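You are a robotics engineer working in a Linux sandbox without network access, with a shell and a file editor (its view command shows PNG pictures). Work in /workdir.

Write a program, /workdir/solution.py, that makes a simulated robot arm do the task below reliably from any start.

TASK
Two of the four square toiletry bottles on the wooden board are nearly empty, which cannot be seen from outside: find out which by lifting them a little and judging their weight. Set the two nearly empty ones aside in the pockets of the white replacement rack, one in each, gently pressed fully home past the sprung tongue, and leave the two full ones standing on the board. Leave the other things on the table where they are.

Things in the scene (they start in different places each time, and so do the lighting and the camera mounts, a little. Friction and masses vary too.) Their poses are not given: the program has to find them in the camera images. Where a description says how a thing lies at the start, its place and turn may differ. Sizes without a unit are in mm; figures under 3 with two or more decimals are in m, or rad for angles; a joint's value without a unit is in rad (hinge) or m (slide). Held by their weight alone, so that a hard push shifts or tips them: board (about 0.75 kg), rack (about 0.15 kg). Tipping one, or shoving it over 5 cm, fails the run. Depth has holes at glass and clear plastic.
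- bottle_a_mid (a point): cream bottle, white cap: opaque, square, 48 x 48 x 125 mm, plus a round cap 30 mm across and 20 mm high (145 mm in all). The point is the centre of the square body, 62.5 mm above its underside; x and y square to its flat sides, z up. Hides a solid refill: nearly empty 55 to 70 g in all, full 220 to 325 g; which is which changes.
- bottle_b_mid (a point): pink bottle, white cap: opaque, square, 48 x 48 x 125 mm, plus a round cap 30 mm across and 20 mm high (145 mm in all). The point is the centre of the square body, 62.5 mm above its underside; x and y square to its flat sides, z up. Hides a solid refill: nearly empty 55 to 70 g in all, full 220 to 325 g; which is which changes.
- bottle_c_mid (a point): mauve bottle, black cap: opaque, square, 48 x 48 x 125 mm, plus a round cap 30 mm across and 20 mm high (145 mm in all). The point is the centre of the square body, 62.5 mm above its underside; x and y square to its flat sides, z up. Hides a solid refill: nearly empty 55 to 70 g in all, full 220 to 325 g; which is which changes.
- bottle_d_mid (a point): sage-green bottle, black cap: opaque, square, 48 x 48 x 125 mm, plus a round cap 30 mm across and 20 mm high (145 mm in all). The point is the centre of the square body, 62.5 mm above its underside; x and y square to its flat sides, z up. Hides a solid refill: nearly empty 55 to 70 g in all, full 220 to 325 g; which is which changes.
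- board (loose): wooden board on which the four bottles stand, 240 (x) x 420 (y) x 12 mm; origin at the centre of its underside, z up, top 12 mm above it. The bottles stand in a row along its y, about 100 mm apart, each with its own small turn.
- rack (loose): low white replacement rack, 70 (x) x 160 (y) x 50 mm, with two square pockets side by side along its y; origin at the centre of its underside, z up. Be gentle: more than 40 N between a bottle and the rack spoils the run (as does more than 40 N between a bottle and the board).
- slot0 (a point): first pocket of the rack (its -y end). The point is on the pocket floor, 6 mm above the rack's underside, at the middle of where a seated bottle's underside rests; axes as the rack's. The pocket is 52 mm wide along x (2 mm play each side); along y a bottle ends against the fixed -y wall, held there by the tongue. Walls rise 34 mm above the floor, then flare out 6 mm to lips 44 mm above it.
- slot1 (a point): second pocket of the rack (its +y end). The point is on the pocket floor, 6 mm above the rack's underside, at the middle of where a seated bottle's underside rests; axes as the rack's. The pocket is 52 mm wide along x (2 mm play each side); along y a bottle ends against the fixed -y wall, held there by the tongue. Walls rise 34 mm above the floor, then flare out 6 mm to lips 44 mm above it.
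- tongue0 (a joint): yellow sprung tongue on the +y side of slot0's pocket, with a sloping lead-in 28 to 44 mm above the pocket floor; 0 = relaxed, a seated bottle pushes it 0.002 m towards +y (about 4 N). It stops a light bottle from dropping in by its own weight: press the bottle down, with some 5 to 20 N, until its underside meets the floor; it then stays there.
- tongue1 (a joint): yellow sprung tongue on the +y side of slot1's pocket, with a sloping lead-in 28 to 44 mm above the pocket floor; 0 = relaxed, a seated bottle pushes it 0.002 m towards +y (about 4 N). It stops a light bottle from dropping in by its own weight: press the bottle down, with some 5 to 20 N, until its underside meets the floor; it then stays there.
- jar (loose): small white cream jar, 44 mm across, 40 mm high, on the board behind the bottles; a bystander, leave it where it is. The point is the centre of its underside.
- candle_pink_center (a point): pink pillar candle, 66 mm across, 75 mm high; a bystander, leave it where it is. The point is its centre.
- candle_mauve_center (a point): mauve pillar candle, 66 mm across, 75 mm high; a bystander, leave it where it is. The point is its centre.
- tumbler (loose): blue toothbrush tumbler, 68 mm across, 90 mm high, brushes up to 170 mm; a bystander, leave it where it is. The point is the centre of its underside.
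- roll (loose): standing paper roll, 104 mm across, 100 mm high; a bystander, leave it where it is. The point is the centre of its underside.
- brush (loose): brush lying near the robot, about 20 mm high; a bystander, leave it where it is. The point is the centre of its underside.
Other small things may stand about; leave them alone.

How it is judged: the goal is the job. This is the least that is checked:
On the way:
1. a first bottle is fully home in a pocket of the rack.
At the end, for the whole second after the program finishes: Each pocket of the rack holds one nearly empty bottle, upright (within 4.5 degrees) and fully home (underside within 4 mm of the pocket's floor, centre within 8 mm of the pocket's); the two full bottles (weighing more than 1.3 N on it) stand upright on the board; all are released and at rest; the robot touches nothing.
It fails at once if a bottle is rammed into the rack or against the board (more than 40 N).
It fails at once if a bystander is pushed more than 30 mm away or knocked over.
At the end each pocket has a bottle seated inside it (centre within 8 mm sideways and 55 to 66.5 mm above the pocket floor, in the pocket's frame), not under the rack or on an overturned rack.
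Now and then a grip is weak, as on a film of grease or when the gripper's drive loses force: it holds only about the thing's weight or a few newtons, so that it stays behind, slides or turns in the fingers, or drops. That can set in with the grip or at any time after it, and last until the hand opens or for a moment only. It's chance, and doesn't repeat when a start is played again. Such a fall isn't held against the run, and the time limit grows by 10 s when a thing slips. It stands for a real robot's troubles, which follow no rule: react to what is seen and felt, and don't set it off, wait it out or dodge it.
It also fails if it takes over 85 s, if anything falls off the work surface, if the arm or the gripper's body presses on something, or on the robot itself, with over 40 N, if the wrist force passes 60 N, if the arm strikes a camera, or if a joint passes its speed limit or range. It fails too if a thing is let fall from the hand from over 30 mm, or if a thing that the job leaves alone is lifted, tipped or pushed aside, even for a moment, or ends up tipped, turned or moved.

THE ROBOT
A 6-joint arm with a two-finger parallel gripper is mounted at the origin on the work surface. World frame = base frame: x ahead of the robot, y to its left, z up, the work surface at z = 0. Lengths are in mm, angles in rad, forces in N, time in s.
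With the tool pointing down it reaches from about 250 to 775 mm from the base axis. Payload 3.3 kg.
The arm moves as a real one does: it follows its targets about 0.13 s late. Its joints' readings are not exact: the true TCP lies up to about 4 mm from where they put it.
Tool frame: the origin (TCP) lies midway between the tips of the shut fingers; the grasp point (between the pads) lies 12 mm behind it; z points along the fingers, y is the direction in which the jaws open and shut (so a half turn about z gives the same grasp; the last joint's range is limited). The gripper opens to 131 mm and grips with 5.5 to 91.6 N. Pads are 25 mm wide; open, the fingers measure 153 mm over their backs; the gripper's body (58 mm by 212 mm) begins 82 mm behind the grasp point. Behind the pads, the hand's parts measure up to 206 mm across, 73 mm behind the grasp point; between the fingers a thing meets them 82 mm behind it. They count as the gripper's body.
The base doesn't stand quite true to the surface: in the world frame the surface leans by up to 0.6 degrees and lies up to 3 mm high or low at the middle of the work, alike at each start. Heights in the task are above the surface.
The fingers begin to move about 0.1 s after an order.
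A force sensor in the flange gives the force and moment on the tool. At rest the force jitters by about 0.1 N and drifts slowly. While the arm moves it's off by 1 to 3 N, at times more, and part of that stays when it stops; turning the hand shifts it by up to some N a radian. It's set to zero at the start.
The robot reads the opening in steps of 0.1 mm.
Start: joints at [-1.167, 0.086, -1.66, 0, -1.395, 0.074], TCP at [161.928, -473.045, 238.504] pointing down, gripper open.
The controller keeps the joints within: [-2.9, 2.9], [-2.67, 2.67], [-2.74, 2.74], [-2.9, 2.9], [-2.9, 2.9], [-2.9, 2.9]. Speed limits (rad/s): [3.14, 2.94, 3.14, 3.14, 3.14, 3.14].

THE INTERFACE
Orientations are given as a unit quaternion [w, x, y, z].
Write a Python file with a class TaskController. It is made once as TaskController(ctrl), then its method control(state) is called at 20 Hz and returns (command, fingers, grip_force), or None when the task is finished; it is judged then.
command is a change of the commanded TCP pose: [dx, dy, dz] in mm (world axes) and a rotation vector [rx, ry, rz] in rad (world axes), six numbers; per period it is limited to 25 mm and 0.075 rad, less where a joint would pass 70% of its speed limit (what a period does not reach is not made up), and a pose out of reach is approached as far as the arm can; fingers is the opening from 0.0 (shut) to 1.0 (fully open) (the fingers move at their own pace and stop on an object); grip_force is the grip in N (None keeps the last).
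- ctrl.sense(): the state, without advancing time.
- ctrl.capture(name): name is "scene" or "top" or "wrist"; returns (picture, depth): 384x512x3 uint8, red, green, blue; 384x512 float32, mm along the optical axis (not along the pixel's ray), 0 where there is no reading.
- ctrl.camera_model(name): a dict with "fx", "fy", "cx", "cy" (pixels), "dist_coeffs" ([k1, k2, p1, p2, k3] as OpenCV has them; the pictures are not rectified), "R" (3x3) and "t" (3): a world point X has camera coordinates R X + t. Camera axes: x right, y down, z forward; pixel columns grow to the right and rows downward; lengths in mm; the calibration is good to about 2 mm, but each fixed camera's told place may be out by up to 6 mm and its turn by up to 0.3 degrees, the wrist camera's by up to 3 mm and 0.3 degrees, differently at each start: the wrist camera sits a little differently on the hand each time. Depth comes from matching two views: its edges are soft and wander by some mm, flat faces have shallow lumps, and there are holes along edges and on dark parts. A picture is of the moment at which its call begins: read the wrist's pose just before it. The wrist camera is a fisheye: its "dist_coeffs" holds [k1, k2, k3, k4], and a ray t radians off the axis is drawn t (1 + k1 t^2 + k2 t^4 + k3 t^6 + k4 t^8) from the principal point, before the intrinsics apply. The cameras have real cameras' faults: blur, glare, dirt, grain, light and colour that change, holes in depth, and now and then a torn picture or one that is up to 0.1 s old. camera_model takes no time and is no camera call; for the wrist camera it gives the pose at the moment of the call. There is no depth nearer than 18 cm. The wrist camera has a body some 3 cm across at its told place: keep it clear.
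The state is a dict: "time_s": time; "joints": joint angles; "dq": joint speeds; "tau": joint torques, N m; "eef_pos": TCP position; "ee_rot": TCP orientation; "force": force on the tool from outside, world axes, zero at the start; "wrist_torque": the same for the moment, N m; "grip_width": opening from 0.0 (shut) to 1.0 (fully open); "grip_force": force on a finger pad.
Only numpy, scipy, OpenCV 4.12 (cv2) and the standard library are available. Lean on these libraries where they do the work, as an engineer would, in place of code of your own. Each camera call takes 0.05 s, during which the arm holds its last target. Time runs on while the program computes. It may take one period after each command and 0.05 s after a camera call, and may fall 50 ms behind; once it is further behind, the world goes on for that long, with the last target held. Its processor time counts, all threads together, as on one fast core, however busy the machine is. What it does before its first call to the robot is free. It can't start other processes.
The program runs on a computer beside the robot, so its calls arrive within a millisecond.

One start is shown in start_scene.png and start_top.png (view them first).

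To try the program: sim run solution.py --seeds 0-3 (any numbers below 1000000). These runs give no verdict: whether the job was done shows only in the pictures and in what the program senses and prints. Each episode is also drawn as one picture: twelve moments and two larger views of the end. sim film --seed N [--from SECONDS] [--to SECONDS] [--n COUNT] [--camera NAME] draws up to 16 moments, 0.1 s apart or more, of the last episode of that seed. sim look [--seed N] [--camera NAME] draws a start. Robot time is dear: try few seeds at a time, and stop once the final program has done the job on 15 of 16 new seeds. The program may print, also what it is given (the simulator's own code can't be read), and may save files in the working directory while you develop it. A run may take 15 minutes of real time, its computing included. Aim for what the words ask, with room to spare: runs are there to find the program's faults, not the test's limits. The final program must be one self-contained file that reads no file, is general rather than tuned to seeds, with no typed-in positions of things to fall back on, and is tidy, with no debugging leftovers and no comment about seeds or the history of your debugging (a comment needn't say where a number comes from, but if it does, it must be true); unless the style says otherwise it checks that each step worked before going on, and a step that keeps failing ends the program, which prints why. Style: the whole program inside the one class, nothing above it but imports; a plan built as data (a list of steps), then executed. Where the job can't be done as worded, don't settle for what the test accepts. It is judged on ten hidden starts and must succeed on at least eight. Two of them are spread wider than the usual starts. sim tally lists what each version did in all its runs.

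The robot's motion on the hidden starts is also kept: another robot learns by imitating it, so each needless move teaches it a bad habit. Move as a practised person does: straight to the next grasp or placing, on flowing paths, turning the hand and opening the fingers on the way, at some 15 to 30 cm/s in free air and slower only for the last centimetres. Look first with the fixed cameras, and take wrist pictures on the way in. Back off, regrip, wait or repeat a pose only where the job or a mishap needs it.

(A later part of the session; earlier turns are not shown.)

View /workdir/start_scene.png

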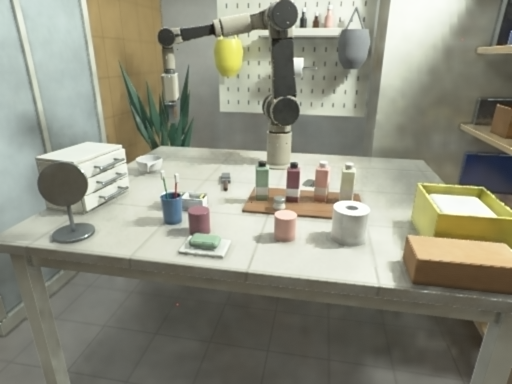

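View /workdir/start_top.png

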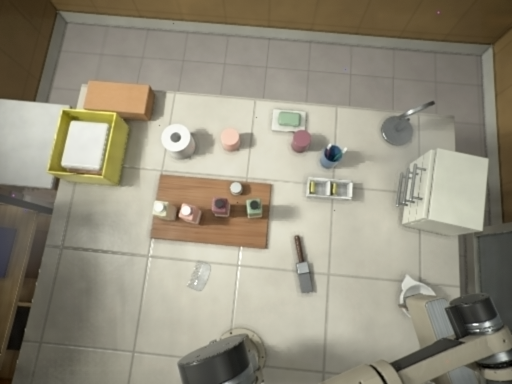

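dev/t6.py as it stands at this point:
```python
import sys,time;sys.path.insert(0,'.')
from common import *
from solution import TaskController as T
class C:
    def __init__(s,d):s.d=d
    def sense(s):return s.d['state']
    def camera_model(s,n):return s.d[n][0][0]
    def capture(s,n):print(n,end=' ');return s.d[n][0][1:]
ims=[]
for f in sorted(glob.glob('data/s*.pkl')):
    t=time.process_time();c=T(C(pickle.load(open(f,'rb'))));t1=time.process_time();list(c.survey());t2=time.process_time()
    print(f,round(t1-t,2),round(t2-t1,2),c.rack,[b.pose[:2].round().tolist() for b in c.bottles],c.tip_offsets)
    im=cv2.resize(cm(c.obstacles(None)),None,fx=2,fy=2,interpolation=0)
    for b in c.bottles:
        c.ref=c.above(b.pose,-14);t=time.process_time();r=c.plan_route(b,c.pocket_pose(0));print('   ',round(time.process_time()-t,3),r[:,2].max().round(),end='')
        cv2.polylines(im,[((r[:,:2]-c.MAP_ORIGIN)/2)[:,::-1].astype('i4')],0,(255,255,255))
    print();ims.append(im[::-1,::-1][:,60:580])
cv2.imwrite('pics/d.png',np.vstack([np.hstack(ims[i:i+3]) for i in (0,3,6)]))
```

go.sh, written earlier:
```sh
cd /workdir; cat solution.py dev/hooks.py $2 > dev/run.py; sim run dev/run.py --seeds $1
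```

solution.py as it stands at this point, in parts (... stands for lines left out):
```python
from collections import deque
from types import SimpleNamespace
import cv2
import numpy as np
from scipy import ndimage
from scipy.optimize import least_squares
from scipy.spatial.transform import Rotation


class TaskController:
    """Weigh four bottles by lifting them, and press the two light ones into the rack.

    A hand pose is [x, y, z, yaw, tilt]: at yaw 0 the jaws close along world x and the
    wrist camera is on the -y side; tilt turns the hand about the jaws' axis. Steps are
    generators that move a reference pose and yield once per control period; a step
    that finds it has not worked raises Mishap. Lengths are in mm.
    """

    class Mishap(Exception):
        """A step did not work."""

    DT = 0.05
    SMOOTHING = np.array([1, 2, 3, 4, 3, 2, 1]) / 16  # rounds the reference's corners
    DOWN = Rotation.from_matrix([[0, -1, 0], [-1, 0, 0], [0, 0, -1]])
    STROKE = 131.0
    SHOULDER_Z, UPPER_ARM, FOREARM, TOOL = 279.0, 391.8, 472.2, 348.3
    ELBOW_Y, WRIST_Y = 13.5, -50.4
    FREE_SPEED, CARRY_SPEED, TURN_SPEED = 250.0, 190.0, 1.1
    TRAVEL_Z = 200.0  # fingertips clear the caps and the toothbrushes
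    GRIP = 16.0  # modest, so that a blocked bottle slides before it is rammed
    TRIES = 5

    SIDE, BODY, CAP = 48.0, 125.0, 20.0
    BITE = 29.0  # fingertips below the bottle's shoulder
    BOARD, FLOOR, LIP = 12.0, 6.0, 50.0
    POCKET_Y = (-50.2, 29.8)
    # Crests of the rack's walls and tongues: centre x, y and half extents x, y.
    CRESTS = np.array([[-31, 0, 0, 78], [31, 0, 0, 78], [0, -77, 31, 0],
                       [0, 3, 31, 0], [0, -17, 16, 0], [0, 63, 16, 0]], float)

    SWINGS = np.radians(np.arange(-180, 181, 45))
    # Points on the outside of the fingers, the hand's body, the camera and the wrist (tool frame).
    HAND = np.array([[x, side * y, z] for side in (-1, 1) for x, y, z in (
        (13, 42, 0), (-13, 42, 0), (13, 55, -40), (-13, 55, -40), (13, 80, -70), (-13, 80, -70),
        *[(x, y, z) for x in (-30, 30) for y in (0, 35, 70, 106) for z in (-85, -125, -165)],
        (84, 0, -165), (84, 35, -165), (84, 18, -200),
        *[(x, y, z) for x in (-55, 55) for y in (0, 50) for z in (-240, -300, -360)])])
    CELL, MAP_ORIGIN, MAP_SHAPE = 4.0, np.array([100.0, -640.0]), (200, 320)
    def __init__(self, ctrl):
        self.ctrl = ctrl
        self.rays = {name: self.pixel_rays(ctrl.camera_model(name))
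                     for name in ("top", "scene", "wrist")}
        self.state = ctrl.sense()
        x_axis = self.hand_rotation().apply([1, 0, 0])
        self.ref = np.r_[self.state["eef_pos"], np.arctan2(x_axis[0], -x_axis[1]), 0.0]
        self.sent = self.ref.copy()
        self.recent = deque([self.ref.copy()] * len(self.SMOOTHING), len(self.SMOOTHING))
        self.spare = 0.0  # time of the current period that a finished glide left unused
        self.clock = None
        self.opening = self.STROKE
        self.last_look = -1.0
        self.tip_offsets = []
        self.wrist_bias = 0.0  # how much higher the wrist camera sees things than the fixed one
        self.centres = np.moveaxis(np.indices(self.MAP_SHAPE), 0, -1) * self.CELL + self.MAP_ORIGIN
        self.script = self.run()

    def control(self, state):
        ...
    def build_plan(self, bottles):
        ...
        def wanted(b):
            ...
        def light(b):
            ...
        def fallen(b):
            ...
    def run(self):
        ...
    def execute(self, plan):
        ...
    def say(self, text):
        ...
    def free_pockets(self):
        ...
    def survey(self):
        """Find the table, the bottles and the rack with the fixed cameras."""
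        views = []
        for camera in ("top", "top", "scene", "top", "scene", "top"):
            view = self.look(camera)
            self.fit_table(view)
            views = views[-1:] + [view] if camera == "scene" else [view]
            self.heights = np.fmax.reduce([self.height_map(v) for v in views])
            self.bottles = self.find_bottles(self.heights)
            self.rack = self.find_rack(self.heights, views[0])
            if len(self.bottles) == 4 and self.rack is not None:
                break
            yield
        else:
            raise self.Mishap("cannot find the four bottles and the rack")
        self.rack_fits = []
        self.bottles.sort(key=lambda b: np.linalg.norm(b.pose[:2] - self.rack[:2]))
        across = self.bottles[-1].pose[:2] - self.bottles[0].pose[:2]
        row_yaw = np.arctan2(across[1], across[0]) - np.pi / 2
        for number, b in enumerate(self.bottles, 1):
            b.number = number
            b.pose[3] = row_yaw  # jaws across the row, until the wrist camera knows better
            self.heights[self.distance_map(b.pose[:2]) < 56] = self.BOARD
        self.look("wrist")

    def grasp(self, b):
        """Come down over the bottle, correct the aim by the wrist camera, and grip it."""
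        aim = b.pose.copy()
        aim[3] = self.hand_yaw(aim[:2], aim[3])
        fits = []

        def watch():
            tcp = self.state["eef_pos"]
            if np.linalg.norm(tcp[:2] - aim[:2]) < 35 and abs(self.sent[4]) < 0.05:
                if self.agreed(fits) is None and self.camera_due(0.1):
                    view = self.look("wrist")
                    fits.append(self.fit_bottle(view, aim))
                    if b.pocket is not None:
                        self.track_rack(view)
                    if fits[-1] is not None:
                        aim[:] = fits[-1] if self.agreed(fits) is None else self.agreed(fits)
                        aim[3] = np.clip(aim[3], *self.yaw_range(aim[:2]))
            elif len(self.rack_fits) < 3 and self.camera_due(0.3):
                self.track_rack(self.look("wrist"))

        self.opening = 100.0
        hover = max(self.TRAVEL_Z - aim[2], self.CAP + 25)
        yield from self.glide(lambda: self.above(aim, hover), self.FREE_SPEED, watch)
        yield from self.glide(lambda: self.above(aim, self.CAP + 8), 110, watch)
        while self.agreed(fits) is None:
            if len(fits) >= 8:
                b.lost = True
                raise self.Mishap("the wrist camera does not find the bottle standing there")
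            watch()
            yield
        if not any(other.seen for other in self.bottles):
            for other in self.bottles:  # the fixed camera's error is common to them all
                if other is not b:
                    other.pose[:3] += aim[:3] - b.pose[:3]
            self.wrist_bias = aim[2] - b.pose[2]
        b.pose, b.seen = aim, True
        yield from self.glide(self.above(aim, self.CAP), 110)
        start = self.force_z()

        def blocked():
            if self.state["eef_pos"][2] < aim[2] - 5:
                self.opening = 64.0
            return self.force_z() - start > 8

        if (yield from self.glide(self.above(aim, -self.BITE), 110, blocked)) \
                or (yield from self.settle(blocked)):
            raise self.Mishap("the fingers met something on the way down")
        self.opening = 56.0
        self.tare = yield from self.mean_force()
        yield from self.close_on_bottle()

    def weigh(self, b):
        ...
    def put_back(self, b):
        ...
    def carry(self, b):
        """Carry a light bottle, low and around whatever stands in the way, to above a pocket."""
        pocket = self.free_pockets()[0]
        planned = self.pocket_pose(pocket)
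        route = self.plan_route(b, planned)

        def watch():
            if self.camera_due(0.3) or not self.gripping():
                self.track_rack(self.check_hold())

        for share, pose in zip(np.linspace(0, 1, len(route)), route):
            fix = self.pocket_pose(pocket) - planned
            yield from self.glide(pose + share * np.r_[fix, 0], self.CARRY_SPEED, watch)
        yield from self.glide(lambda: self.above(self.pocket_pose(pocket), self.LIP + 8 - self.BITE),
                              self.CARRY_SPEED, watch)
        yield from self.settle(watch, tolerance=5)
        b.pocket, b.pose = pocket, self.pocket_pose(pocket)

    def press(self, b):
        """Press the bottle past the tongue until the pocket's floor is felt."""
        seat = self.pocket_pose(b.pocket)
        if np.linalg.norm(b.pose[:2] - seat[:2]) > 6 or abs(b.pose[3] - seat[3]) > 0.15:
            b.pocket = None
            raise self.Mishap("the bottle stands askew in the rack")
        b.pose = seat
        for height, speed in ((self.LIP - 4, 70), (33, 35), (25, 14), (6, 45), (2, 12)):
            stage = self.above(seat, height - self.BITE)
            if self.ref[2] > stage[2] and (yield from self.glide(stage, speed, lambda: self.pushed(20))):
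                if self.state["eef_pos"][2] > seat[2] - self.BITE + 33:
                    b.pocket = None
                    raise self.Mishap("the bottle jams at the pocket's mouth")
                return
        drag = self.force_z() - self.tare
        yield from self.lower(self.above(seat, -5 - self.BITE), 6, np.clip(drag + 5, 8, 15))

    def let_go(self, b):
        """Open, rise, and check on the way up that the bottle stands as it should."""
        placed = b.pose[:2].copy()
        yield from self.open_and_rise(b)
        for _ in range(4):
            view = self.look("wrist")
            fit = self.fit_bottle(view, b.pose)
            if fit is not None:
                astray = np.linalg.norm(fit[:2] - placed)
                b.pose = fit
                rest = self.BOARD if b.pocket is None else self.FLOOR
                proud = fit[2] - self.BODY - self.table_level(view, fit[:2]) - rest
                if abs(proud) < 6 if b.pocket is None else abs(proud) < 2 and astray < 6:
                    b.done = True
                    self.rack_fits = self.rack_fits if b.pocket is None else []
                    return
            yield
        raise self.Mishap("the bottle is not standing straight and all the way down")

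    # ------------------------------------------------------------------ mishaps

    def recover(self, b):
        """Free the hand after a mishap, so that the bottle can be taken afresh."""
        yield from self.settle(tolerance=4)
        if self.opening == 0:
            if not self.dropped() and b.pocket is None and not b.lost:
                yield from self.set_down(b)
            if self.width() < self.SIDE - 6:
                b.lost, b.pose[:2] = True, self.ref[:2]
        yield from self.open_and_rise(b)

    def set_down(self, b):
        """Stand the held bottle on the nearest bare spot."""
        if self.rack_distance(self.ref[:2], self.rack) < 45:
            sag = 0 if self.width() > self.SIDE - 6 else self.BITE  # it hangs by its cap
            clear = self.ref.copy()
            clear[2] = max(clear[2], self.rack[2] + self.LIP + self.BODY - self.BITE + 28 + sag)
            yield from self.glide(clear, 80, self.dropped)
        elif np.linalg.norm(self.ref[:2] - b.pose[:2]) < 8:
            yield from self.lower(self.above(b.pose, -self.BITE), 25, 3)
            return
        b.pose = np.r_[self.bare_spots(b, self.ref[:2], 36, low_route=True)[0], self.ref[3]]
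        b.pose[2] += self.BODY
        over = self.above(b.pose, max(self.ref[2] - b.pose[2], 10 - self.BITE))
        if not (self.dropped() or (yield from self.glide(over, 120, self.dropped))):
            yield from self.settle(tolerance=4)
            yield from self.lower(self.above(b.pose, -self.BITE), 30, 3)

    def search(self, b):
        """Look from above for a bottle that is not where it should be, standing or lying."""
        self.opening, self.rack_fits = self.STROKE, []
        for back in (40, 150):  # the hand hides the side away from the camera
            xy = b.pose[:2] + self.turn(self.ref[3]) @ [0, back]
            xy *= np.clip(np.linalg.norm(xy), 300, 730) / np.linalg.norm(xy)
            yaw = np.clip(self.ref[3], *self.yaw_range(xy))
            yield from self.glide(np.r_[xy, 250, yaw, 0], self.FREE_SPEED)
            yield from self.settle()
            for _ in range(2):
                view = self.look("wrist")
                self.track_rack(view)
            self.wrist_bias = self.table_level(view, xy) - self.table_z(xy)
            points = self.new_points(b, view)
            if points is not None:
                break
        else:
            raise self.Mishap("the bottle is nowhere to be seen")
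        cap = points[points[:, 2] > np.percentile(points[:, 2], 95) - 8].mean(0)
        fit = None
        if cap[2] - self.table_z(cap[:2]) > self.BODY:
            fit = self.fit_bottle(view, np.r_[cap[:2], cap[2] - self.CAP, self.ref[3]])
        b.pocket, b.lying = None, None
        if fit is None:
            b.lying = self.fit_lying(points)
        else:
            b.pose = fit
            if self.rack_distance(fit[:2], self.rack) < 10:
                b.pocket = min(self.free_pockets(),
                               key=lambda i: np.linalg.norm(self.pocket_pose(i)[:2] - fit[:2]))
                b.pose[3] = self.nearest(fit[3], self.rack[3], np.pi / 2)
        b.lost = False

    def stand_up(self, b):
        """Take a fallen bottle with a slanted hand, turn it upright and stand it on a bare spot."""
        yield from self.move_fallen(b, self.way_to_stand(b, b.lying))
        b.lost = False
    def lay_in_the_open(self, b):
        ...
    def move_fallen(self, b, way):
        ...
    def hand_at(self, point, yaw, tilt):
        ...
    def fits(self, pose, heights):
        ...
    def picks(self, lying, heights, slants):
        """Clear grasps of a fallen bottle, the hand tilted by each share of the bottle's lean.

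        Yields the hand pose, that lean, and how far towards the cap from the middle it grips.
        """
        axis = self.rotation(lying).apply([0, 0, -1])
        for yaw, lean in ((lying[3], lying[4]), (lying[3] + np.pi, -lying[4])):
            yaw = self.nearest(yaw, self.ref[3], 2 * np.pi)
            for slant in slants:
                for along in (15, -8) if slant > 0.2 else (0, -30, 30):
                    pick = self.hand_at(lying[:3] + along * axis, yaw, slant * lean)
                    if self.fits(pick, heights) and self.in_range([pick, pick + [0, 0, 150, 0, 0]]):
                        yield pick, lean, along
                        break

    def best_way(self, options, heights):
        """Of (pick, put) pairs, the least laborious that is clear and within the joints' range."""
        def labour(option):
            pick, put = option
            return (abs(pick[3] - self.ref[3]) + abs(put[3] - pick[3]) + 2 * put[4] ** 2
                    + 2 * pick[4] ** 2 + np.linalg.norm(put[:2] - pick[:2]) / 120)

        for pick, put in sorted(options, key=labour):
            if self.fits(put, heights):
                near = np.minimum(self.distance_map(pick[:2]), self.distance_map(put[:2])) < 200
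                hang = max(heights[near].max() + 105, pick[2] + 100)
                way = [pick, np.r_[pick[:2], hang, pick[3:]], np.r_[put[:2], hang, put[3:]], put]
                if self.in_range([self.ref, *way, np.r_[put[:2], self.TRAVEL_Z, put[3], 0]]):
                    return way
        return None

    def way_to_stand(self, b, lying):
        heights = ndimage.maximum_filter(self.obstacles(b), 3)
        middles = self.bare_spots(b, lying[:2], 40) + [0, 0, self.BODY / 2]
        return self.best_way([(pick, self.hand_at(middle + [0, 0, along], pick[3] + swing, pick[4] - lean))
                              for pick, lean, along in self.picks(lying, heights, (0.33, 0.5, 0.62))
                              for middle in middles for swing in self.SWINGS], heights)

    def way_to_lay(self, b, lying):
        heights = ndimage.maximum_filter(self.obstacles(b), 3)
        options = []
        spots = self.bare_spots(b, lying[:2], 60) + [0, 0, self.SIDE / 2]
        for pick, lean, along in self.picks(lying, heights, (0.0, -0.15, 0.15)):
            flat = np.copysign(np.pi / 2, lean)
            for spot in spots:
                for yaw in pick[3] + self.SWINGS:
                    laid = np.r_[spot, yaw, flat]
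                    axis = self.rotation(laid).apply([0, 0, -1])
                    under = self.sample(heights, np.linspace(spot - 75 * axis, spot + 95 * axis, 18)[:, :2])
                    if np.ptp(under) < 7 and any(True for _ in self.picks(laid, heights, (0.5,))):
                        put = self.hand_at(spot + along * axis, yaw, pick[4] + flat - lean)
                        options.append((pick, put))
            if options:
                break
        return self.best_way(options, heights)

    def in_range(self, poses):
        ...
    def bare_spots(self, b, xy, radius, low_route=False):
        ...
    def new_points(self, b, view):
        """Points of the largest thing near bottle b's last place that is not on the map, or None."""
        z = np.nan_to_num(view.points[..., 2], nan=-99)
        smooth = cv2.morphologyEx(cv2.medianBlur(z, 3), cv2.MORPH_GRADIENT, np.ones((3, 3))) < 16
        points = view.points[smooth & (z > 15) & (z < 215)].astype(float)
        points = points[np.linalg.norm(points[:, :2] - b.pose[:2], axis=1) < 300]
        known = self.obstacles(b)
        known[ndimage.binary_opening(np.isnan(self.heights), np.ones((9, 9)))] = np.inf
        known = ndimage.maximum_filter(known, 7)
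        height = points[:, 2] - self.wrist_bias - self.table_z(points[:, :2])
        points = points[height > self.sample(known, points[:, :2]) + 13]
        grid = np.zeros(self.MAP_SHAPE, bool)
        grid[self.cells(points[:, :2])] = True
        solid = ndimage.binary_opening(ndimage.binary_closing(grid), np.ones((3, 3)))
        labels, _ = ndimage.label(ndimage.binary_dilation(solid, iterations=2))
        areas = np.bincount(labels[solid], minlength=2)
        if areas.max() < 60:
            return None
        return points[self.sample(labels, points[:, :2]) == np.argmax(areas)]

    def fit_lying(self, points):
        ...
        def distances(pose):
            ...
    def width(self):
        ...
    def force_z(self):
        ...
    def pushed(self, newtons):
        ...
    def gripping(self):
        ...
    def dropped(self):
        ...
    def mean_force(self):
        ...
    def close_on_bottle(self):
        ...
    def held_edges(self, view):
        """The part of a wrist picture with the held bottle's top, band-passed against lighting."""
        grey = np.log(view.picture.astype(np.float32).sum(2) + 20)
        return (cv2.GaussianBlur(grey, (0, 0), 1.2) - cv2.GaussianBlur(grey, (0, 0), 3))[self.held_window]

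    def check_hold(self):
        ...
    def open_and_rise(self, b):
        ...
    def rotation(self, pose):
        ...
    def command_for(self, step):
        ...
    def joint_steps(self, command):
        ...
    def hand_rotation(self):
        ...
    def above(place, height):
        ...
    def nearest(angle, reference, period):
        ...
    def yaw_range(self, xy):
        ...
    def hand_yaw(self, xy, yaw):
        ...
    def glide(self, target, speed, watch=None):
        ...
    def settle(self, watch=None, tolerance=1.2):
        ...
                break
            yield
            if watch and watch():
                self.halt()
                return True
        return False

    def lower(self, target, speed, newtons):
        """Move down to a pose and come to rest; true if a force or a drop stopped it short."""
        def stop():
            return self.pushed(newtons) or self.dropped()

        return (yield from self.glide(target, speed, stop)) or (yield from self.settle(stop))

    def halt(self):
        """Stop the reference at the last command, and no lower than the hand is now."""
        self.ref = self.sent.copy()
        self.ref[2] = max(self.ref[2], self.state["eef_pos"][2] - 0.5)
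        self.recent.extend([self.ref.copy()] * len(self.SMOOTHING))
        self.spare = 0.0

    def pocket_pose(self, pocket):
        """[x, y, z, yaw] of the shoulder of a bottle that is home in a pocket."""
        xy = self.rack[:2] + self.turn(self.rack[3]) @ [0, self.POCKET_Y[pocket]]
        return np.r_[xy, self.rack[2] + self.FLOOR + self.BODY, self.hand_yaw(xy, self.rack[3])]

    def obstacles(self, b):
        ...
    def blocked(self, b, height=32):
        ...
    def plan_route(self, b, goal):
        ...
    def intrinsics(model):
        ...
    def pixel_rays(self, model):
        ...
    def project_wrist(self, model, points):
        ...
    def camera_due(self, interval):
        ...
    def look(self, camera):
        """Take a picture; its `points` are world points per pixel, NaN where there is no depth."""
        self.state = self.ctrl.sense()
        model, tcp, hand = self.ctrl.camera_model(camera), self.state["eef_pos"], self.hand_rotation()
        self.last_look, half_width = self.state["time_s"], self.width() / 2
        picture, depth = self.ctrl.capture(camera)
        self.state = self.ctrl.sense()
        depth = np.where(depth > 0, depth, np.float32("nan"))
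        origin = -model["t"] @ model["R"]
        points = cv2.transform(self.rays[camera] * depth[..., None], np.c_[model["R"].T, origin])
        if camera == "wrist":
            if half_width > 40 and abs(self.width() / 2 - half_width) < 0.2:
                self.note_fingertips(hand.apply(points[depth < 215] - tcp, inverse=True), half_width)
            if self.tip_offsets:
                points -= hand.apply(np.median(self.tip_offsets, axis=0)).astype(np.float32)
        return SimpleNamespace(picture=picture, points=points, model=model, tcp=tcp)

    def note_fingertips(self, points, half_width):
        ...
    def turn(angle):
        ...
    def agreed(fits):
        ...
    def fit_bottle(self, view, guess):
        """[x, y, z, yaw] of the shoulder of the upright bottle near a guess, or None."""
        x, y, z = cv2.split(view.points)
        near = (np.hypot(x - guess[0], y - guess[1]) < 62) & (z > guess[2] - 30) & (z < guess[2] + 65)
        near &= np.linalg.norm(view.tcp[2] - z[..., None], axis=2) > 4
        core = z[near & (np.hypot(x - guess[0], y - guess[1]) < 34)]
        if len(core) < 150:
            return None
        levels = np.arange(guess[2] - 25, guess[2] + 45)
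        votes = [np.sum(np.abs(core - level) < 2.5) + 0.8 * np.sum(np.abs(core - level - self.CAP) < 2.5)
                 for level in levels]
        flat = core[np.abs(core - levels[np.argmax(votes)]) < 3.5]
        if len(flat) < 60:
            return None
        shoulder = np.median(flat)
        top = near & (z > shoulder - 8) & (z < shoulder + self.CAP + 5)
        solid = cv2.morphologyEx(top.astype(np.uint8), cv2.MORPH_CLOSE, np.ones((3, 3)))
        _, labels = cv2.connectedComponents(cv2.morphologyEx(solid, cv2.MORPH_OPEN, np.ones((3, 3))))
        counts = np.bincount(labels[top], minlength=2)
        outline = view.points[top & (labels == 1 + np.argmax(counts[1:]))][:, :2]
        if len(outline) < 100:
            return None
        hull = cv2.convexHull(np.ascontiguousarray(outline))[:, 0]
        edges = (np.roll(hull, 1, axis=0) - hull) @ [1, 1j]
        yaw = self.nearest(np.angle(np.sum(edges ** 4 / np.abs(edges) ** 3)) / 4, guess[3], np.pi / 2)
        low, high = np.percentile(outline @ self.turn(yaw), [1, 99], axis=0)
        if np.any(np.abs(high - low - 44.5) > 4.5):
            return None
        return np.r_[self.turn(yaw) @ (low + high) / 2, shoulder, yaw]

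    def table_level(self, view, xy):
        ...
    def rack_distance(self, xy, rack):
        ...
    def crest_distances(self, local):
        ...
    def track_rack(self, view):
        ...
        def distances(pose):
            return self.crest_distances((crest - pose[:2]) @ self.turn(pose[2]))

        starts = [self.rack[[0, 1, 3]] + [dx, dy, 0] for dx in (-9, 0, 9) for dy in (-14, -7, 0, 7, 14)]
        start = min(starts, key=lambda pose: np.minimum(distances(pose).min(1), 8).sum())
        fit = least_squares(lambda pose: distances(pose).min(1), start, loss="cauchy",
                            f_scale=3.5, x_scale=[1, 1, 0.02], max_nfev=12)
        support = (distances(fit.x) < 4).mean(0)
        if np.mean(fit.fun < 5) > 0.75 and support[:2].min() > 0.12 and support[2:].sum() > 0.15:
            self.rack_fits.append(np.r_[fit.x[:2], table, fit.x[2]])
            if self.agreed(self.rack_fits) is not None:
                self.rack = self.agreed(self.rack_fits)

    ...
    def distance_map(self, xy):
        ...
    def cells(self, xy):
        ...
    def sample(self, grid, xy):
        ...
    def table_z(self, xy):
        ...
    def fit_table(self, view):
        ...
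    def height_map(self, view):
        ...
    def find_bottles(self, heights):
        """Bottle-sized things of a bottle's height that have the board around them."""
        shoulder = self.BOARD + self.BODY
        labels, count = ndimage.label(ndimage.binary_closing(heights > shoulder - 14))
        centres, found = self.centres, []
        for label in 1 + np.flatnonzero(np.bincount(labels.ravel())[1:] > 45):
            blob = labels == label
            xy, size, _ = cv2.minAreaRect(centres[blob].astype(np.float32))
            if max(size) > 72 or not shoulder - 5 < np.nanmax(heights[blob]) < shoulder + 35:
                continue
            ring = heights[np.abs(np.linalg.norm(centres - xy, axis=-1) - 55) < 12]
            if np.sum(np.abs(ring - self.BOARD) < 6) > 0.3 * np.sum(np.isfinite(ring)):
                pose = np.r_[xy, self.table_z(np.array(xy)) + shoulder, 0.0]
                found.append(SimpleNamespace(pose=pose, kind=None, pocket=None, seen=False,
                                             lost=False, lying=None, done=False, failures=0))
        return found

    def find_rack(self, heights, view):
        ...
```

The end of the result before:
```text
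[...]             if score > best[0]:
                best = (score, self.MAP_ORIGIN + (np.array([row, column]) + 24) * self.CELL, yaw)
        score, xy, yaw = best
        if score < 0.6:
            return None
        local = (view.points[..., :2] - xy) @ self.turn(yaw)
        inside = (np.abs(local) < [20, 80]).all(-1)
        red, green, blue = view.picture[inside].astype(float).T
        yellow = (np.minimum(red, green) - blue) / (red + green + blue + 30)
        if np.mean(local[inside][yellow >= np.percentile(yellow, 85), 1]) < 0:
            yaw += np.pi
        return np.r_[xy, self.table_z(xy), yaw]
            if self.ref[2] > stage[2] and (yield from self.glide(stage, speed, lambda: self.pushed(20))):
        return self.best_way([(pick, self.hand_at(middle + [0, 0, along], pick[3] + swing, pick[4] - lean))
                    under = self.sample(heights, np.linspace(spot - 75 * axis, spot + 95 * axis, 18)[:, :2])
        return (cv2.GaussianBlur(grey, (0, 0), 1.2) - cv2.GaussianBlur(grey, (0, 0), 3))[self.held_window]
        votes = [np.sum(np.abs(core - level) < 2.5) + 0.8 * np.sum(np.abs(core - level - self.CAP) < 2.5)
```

```bash
cd /workdir; python3 - <<'E'
s=open('solution.py').read()
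def rep(a,b,n=1):
    global s
    assert s.count(a)==n,(s.count(a),a); s=s.replace(a,b)
def between(a,b,new):
    global s
    assert s.count(a)==1,(s.count(a),a)
    i=s.index(a);j=s.index(b,i); s=s[:i]+new+s[j:]
between("        self.rack_fits = []\n        self.bottles.sort","        for number, b in",'''        places = np.array([b.pose[:2] for b in self.bottles])
        row = np.linalg.svd(places - places.mean(0))[2][0]
        row *= np.sign(row @ (places.mean(0) - self.rack[:2]))
        self.bottles.sort(key=lambda b: b.pose[:2] @ row)  # the one nearest the rack first
        row_yaw = np.arctan2(row[1], row[0]) - np.pi / 2
''')
rep('''self.BOARD
        self.look("wrist")
''','''self.BOARD
        self.look("wrist")  # shows the open fingertips, which calibrate that camera
''')
rep("        self.tip_offsets = []\n","        self.tip_offsets = []\n        self.rack_fits, self.rack_confirmed = [], False\n")
rep("                self.rack = self.agreed(self.rack_fits)\n","                self.rack, self.rack_confirmed = self.agreed(self.rack_fits), True\n")
rep('''        yield from self.settle(watch, tolerance=5)
''','''        yield from self.settle(watch, tolerance=5)
        if not self.rack_confirmed:
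            raise self.Mishap("the wrist camera has not confirmed where the rack is")
''')
rep("        yield from self.glide(self.above(aim, self.CAP), 110)\n","")
rep("self.above(aim, -self.BITE), 110, blocked","self.above(aim, -self.BITE), 130, blocked")
rep('''        """Press the bottle past the tongue until the pocket's floor is felt."""
''','''        """Press the bottle past the tongue to the pocket's floor; let_go checks it got there."""
        def stuck():
            return self.pushed(20)

''')
rep("speed, lambda: self.pushed(20))","speed, stuck)")
rep("        for height, speed in ((self.LIP - 4","        # Slowest where the bottle's edge passes the foot of the lead-in, and near the floor.\n        for height, speed in ((self.LIP - 4")
between('''        """Open, rise, and check''',"    # ------------------------------------------------------------------ mishaps",'''        """Open, rise, and check on the way up that the bottle stands as it should."""
        placed = b.pose[:2].copy()
        rest, slack, play = (self.BOARD, 6, 15) if b.pocket is None else (self.FLOOR, 2, 6)
        yield from self.open_and_rise(b)
        for _ in range(4):
            view = self.look("wrist")
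            fit = self.fit_bottle(view, b.pose)
            if fit is not None:
                b.pose = fit
                proud = fit[2] - self.BODY - self.table_level(view, fit[:2]) - rest
                if abs(proud) < slack and np.linalg.norm(fit[:2] - placed) < play:
                    b.done = True
                    if b.pocket is not None:
                        self.rack_fits = []  # pressing may have shifted the rack
                        self.say(f"bottle {b.number} is home in pocket {b.pocket} "
                                 f"({proud:+.1f} mm from the floor)")
                    return
            yield
        raise self.Mishap("the bottle is not standing straight and all the way down")

''')
between("    def lower(","    def halt(",'''    def lower(self, target, speed, newtons):
        """Move down to a pose and come to rest; true if a force or a drop stopped it short."""
        def stop():
            return self.pushed(newtons) or (self.opening == 0 and self.dropped())

        for _ in range(3):
            if not ((yield from self.glide(target, speed, stop)) or (yield from self.settle(stop))):
                return False
            for _ in range(3):
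                yield
            if self.pushed(newtons / 2) or stop():  # a real contact lasts, the sensor's noise not
                break
        return True

''')
rep('''            yield from self.settle(tolerance=4)
            yield from self.lower(self.above(b.pose, -self.BITE), 30, 3)''','''            yield from self.settle(tolerance=4)
            self.tare = yield from self.mean_force()
            yield from self.lower(self.above(b.pose, -self.BITE), 35, 3)''')
rep('''                b.pose[3] = self.nearest(fit[3], self.rack[3], np.pi / 2)
''','''                b.pose[3] = self.nearest(fit[3], self.rack[3], np.pi / 2)
            else:  # grip by the pair of sides with more room for the fingers
                tall = ndimage.maximum_filter(self.obstacles(b), 9) > self.BODY - self.BITE - 10
                sides = np.array([[-60, 0], [60, 0]])
                b.pose[3] = min((fit[3], fit[3] + np.pi / 2), key=lambda yaw: self.sample(
                    tall, fit[:2] + sides @ self.turn(yaw).T).sum())
''')
between("        near = (np.hypot(x - guess[0]","        flat = core[",'''        off = np.hypot(x - guess[0], y - guess[1])
        near = (off < 62) & (z > guess[2] - 30) & (z < min(guess[2] + 65, view.tcp[2] - 4))
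        core = z[near & (off < 34)]
        if len(core) < 150:
            return None
        levels = np.arange(guess[2] - 25, guess[2] + 45)
        votes = [np.sum(np.abs(core - level) < 2.5)
                 + 0.8 * np.sum(np.abs(core - level - self.CAP) < 2.5) for level in levels]
''')
rep("self.fits(","self.hand_clears(",2); rep("def fits(","def hand_clears(")
rep("labels, count = ndimage.label","labels, _ = ndimage.label")
rep("centres, found = self.centres, []","found = []"); rep("minAreaRect(centres[blob]","minAreaRect(self.centres[blob]")
rep("np.linalg.norm(centres - xy, axis=-1) - 55","self.distance_map(xy) - 55")
rep('''SimpleNamespace(pose=pose, kind=None, pocket=None, seen=False,
                                             lost=False, lying=None, done=False, failures=0))''','''SimpleNamespace(
                    number=None, pose=pose, kind=None, weight=None, pocket=None,
                    seen=False, lost=False, lying=None, done=False, failures=0))''')
rep('''        return self.best_way([(pick, self.hand_at(middle + [0, 0, along], pick[3] + swing, pick[4] - lean))
                              for pick, lean, along in self.picks(lying, heights, (0.33, 0.5, 0.62))
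                              for middle in middles for swing in self.SWINGS], heights)
''','''        options = [(pick, self.hand_at(middle + [0, 0, along], pick[3] + swing, pick[4] - lean))
                   for pick, lean, along in self.picks(lying, heights, (0.33, 0.5, 0.62))
                   for middle in middles for swing in self.SWINGS]
        return self.best_way(options, heights)
''')
rep("    def way_to_stand(self, b, lying):\n",'    def way_to_stand(self, b, lying):\n        """Four hand poses that stand a fallen bottle up, or None."""\n')
rep("    def way_to_lay(self, b, lying):\n",'    def way_to_lay(self, b, lying):\n        """Four hand poses that lay a fallen bottle where it can be stood up, or None."""\n')
rep('''                    under = self.sample(heights, np.linspace(spot - 75 * axis, spot + 95 * axis, 18)[:, :2])
''','''                    length = np.linspace(spot - 75 * axis, spot + 95 * axis, 18)
                    under = self.sample(heights, length[:, :2])
''')
rep('''        return (cv2.GaussianBlur(grey, (0, 0), 1.2) - cv2.GaussianBlur(grey, (0, 0), 3))[self.held_window]''','''        edges = cv2.GaussianBlur(grey, (0, 0), 1.2) - cv2.GaussianBlur(grey, (0, 0), 3)
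        return edges[self.held_window]''')
rep("    def pocket_pose(","    # ------------------------------------------------------------------ routes\n\n    def pocket_pose(")
rep("    POCKET_Y = (-50.2, 29.8)\n","    POCKET_Y = (-50.2, 29.8)  # where a seated bottle's axis lies along the rack\n")
rep('''    wrist camera is on the -y side; tilt turns the hand about the jaws' axis. Steps are
    generators that move a reference pose and yield once per control period; a step
    that finds it has not worked raises Mishap. Lengths are in mm.''','''    wrist camera is on the -y side; tilt turns the hand about the jaws' axis. A standing
    bottle's pose is [x, y, z, yaw] of its shoulder. Steps are generators that move a
    reference pose and yield once per control period; a step that finds it has not
    worked raises Mishap. Lengths are in mm.''')
open('solution.py','w').write(s)
E
python3 dev/t6.py | grep -c data; sh dev/go.sh 11,12 dev/inj.py
```

```text
10
seed 11: ran (50.1 s, 0.15 s of it while the program computed)
  peaks (forces smoothed over 0.04 s; joint_speed as a share of its limit): {'wrist_N': 11.56, 'joint_speed': 0.36}
  printed:
    id 05628
    [  4.6 s]   grasped [420.03 109.13 138.92  -0.16] w=47.8 dF=-0.2 tips=[-2.98  1.86] nrack=3 rack=[ 562.79 -387.46   -3.15   -0.09]
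    [  5.6 s] weigh, bottle 1: the grip has gone slack
    [  9.3 s]   grasped [419.85 108.92 138.95  -0.17] w=47.8 dF=-0.3 tips=[-2.98  1.86] nrack=3 rack=[ 562.79 -387.46   -3.15   -0.09]
    [ 11.5 s] bottle 1 reads 2.22 N: full
    [ 12.8 s]   left at [-0.37 -0.24] dz=-0.1 h=12.5 dyaw=1.6
    [ 15.1 s]   grasped [495.89 183.05 139.76  -0.33] w=47.8 dF=-0.0 tips=[-2.98  1.92] nrack=3 rack=[ 562.79 -387.46   -3.15   -0.09]
    [ 16.1 s] bottle 2 reads 0.98 N: light
    [ 18.2 s] INJECT
    [ 18.4 s] carry, bottle 2: the grip has gone slack
    [ 23.1 s]   grasped [ 545.77 -185.54  124.62   -0.21] w=47.8 dF=-0.4 tips=[-2.64  1.97] nrack=2 rack=[ 563.31 -385.85   -1.96   -0.09]
    [ 25.1 s]   carried nrack=8 rack=[ 563.85 -385.79   -2.     -0.09] meanF=0.90
    [ 28.0 s]   pressed dz=0.1 F=11.1
    [ 28.8 s] bottle 2 is home in pocket 0 (+0.2 mm from the floor)
    [ 28.8 s]   left at [0.01 0.23] dz=-0.2 h=6.2 dyaw=1.4
    [ 33.5 s]   grasped [509.2  276.71 140.42  -0.54] w=47.8 dF=-0.9 tips=[-2.68  1.94] nrack=3 rack=[ 563.74 -385.63   -2.08   -0.07]
    [ 34.6 s] bottle 3 reads 3.38 N: full
    [ 36.1 s]   left at [-0.38  0.2 ] dz=-0.0 h=12.0 dyaw=-1.2
    [ 38.5 s]   grasped [542.64 376.49 141.46  -0.29] w=47.8 dF=-0.0 tips=[-2.71  1.86] nrack=3 rack=[ 563.74 -385.63   -2.08   -0.07]
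    [ 39.5 s] bottle 4 reads 1.07 N: light
    [ 44.9 s]   carried nrack=10 rack=[ 563.45 -384.75   -2.11   -0.07] meanF=0.91
    [ 47.5 s]   pressed dz=0.9 F=8.6
    [ 48.3 s] bottle 4 is home in pocket 1 (+0.3 mm from the floor)
    [ 48.3 s]   left at [0.11 0.11] dz=0.6 h=6.3 dyaw=-0.7
    [ 48.3 s] done: both nearly empty bottles are home in the rack
seed 12: ran (39.02 s, 0.17 s of it while the program computed)
  peaks (forces smoothed over 0.04 s; joint_speed as a share of its limit): {'wrist_N': 11.13, 'joint_speed': 0.35}
  printed:
    id 12638
    [  4.5 s]   grasped [496.3   70.01 141.85   0.38] w=47.8 dF=0.9 tips=[0.37 0.76] nrack=3 rack=[ 575.86 -394.03    1.75   -0.18]
    [  5.5 s] bottle 1 reads 3.26 N: full
    [  7.1 s]   left at [-0.17 -1.06] dz=-0.1 h=11.7 dyaw=4.5
    [  9.5 s]   grasped [486.69 187.1  142.73   0.36] w=48.1 dF=0.4 tips=[0.07 0.75] nrack=3 rack=[ 575.86 -394.03    1.75   -0.18]
    [ 10.5 s] bottle 2 reads 1.17 N: light
    [ 11.5 s] INJECT
    [ 11.6 s] carry, bottle 2: the grip has gone slack
    [ 17.2 s]   grasped [596.13  92.02 142.12   1.84] w=48.1 dF=-0.5 tips=[-0.16  0.76] nrack=0 rack=[ 575.86 -394.03    1.75   -0.18]
    [ 20.6 s]   carried nrack=2 rack=[ 575.83 -392.08    0.59   -0.17] meanF=0.75
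    [ 23.4 s]   pressed dz=0.5 F=11.1
    [ 24.2 s] bottle 2 is home in pocket 0 (+1.2 mm from the floor)
    [ 24.2 s]   left at [-0.33 -5.39] dz=0.9 h=7.2 dyaw=-7.5
    [ 28.9 s]   grasped [409.79 255.37 143.14   3.34] w=48.1 dF=0.3 tips=[-0.19  0.76] nrack=3 rack=[ 574.32 -392.67    0.62   -0.17]
    [ 30.0 s] bottle 3 reads 1.27 N: light
    [ 33.9 s]   carried nrack=4 rack=[ 574.26 -392.38    0.6    -0.17] meanF=0.90
    [ 36.4 s]   pressed dz=1.4 F=8.6
    [ 37.2 s] bottle 3 is home in pocket 1 (+0.6 mm from the floor)
    [ 37.2 s]   left at [ 0.02 -2.38] dz=0.8 h=6.6 dyaw=1.2
    [ 37.2 s] done: both nearly empty bottles are home in the rack
seed 11 drawn, picture: /workdir/pics/film_35_11.png
seed 12 drawn, picture: /workdir/pics/film_35_12.png
2 run
```

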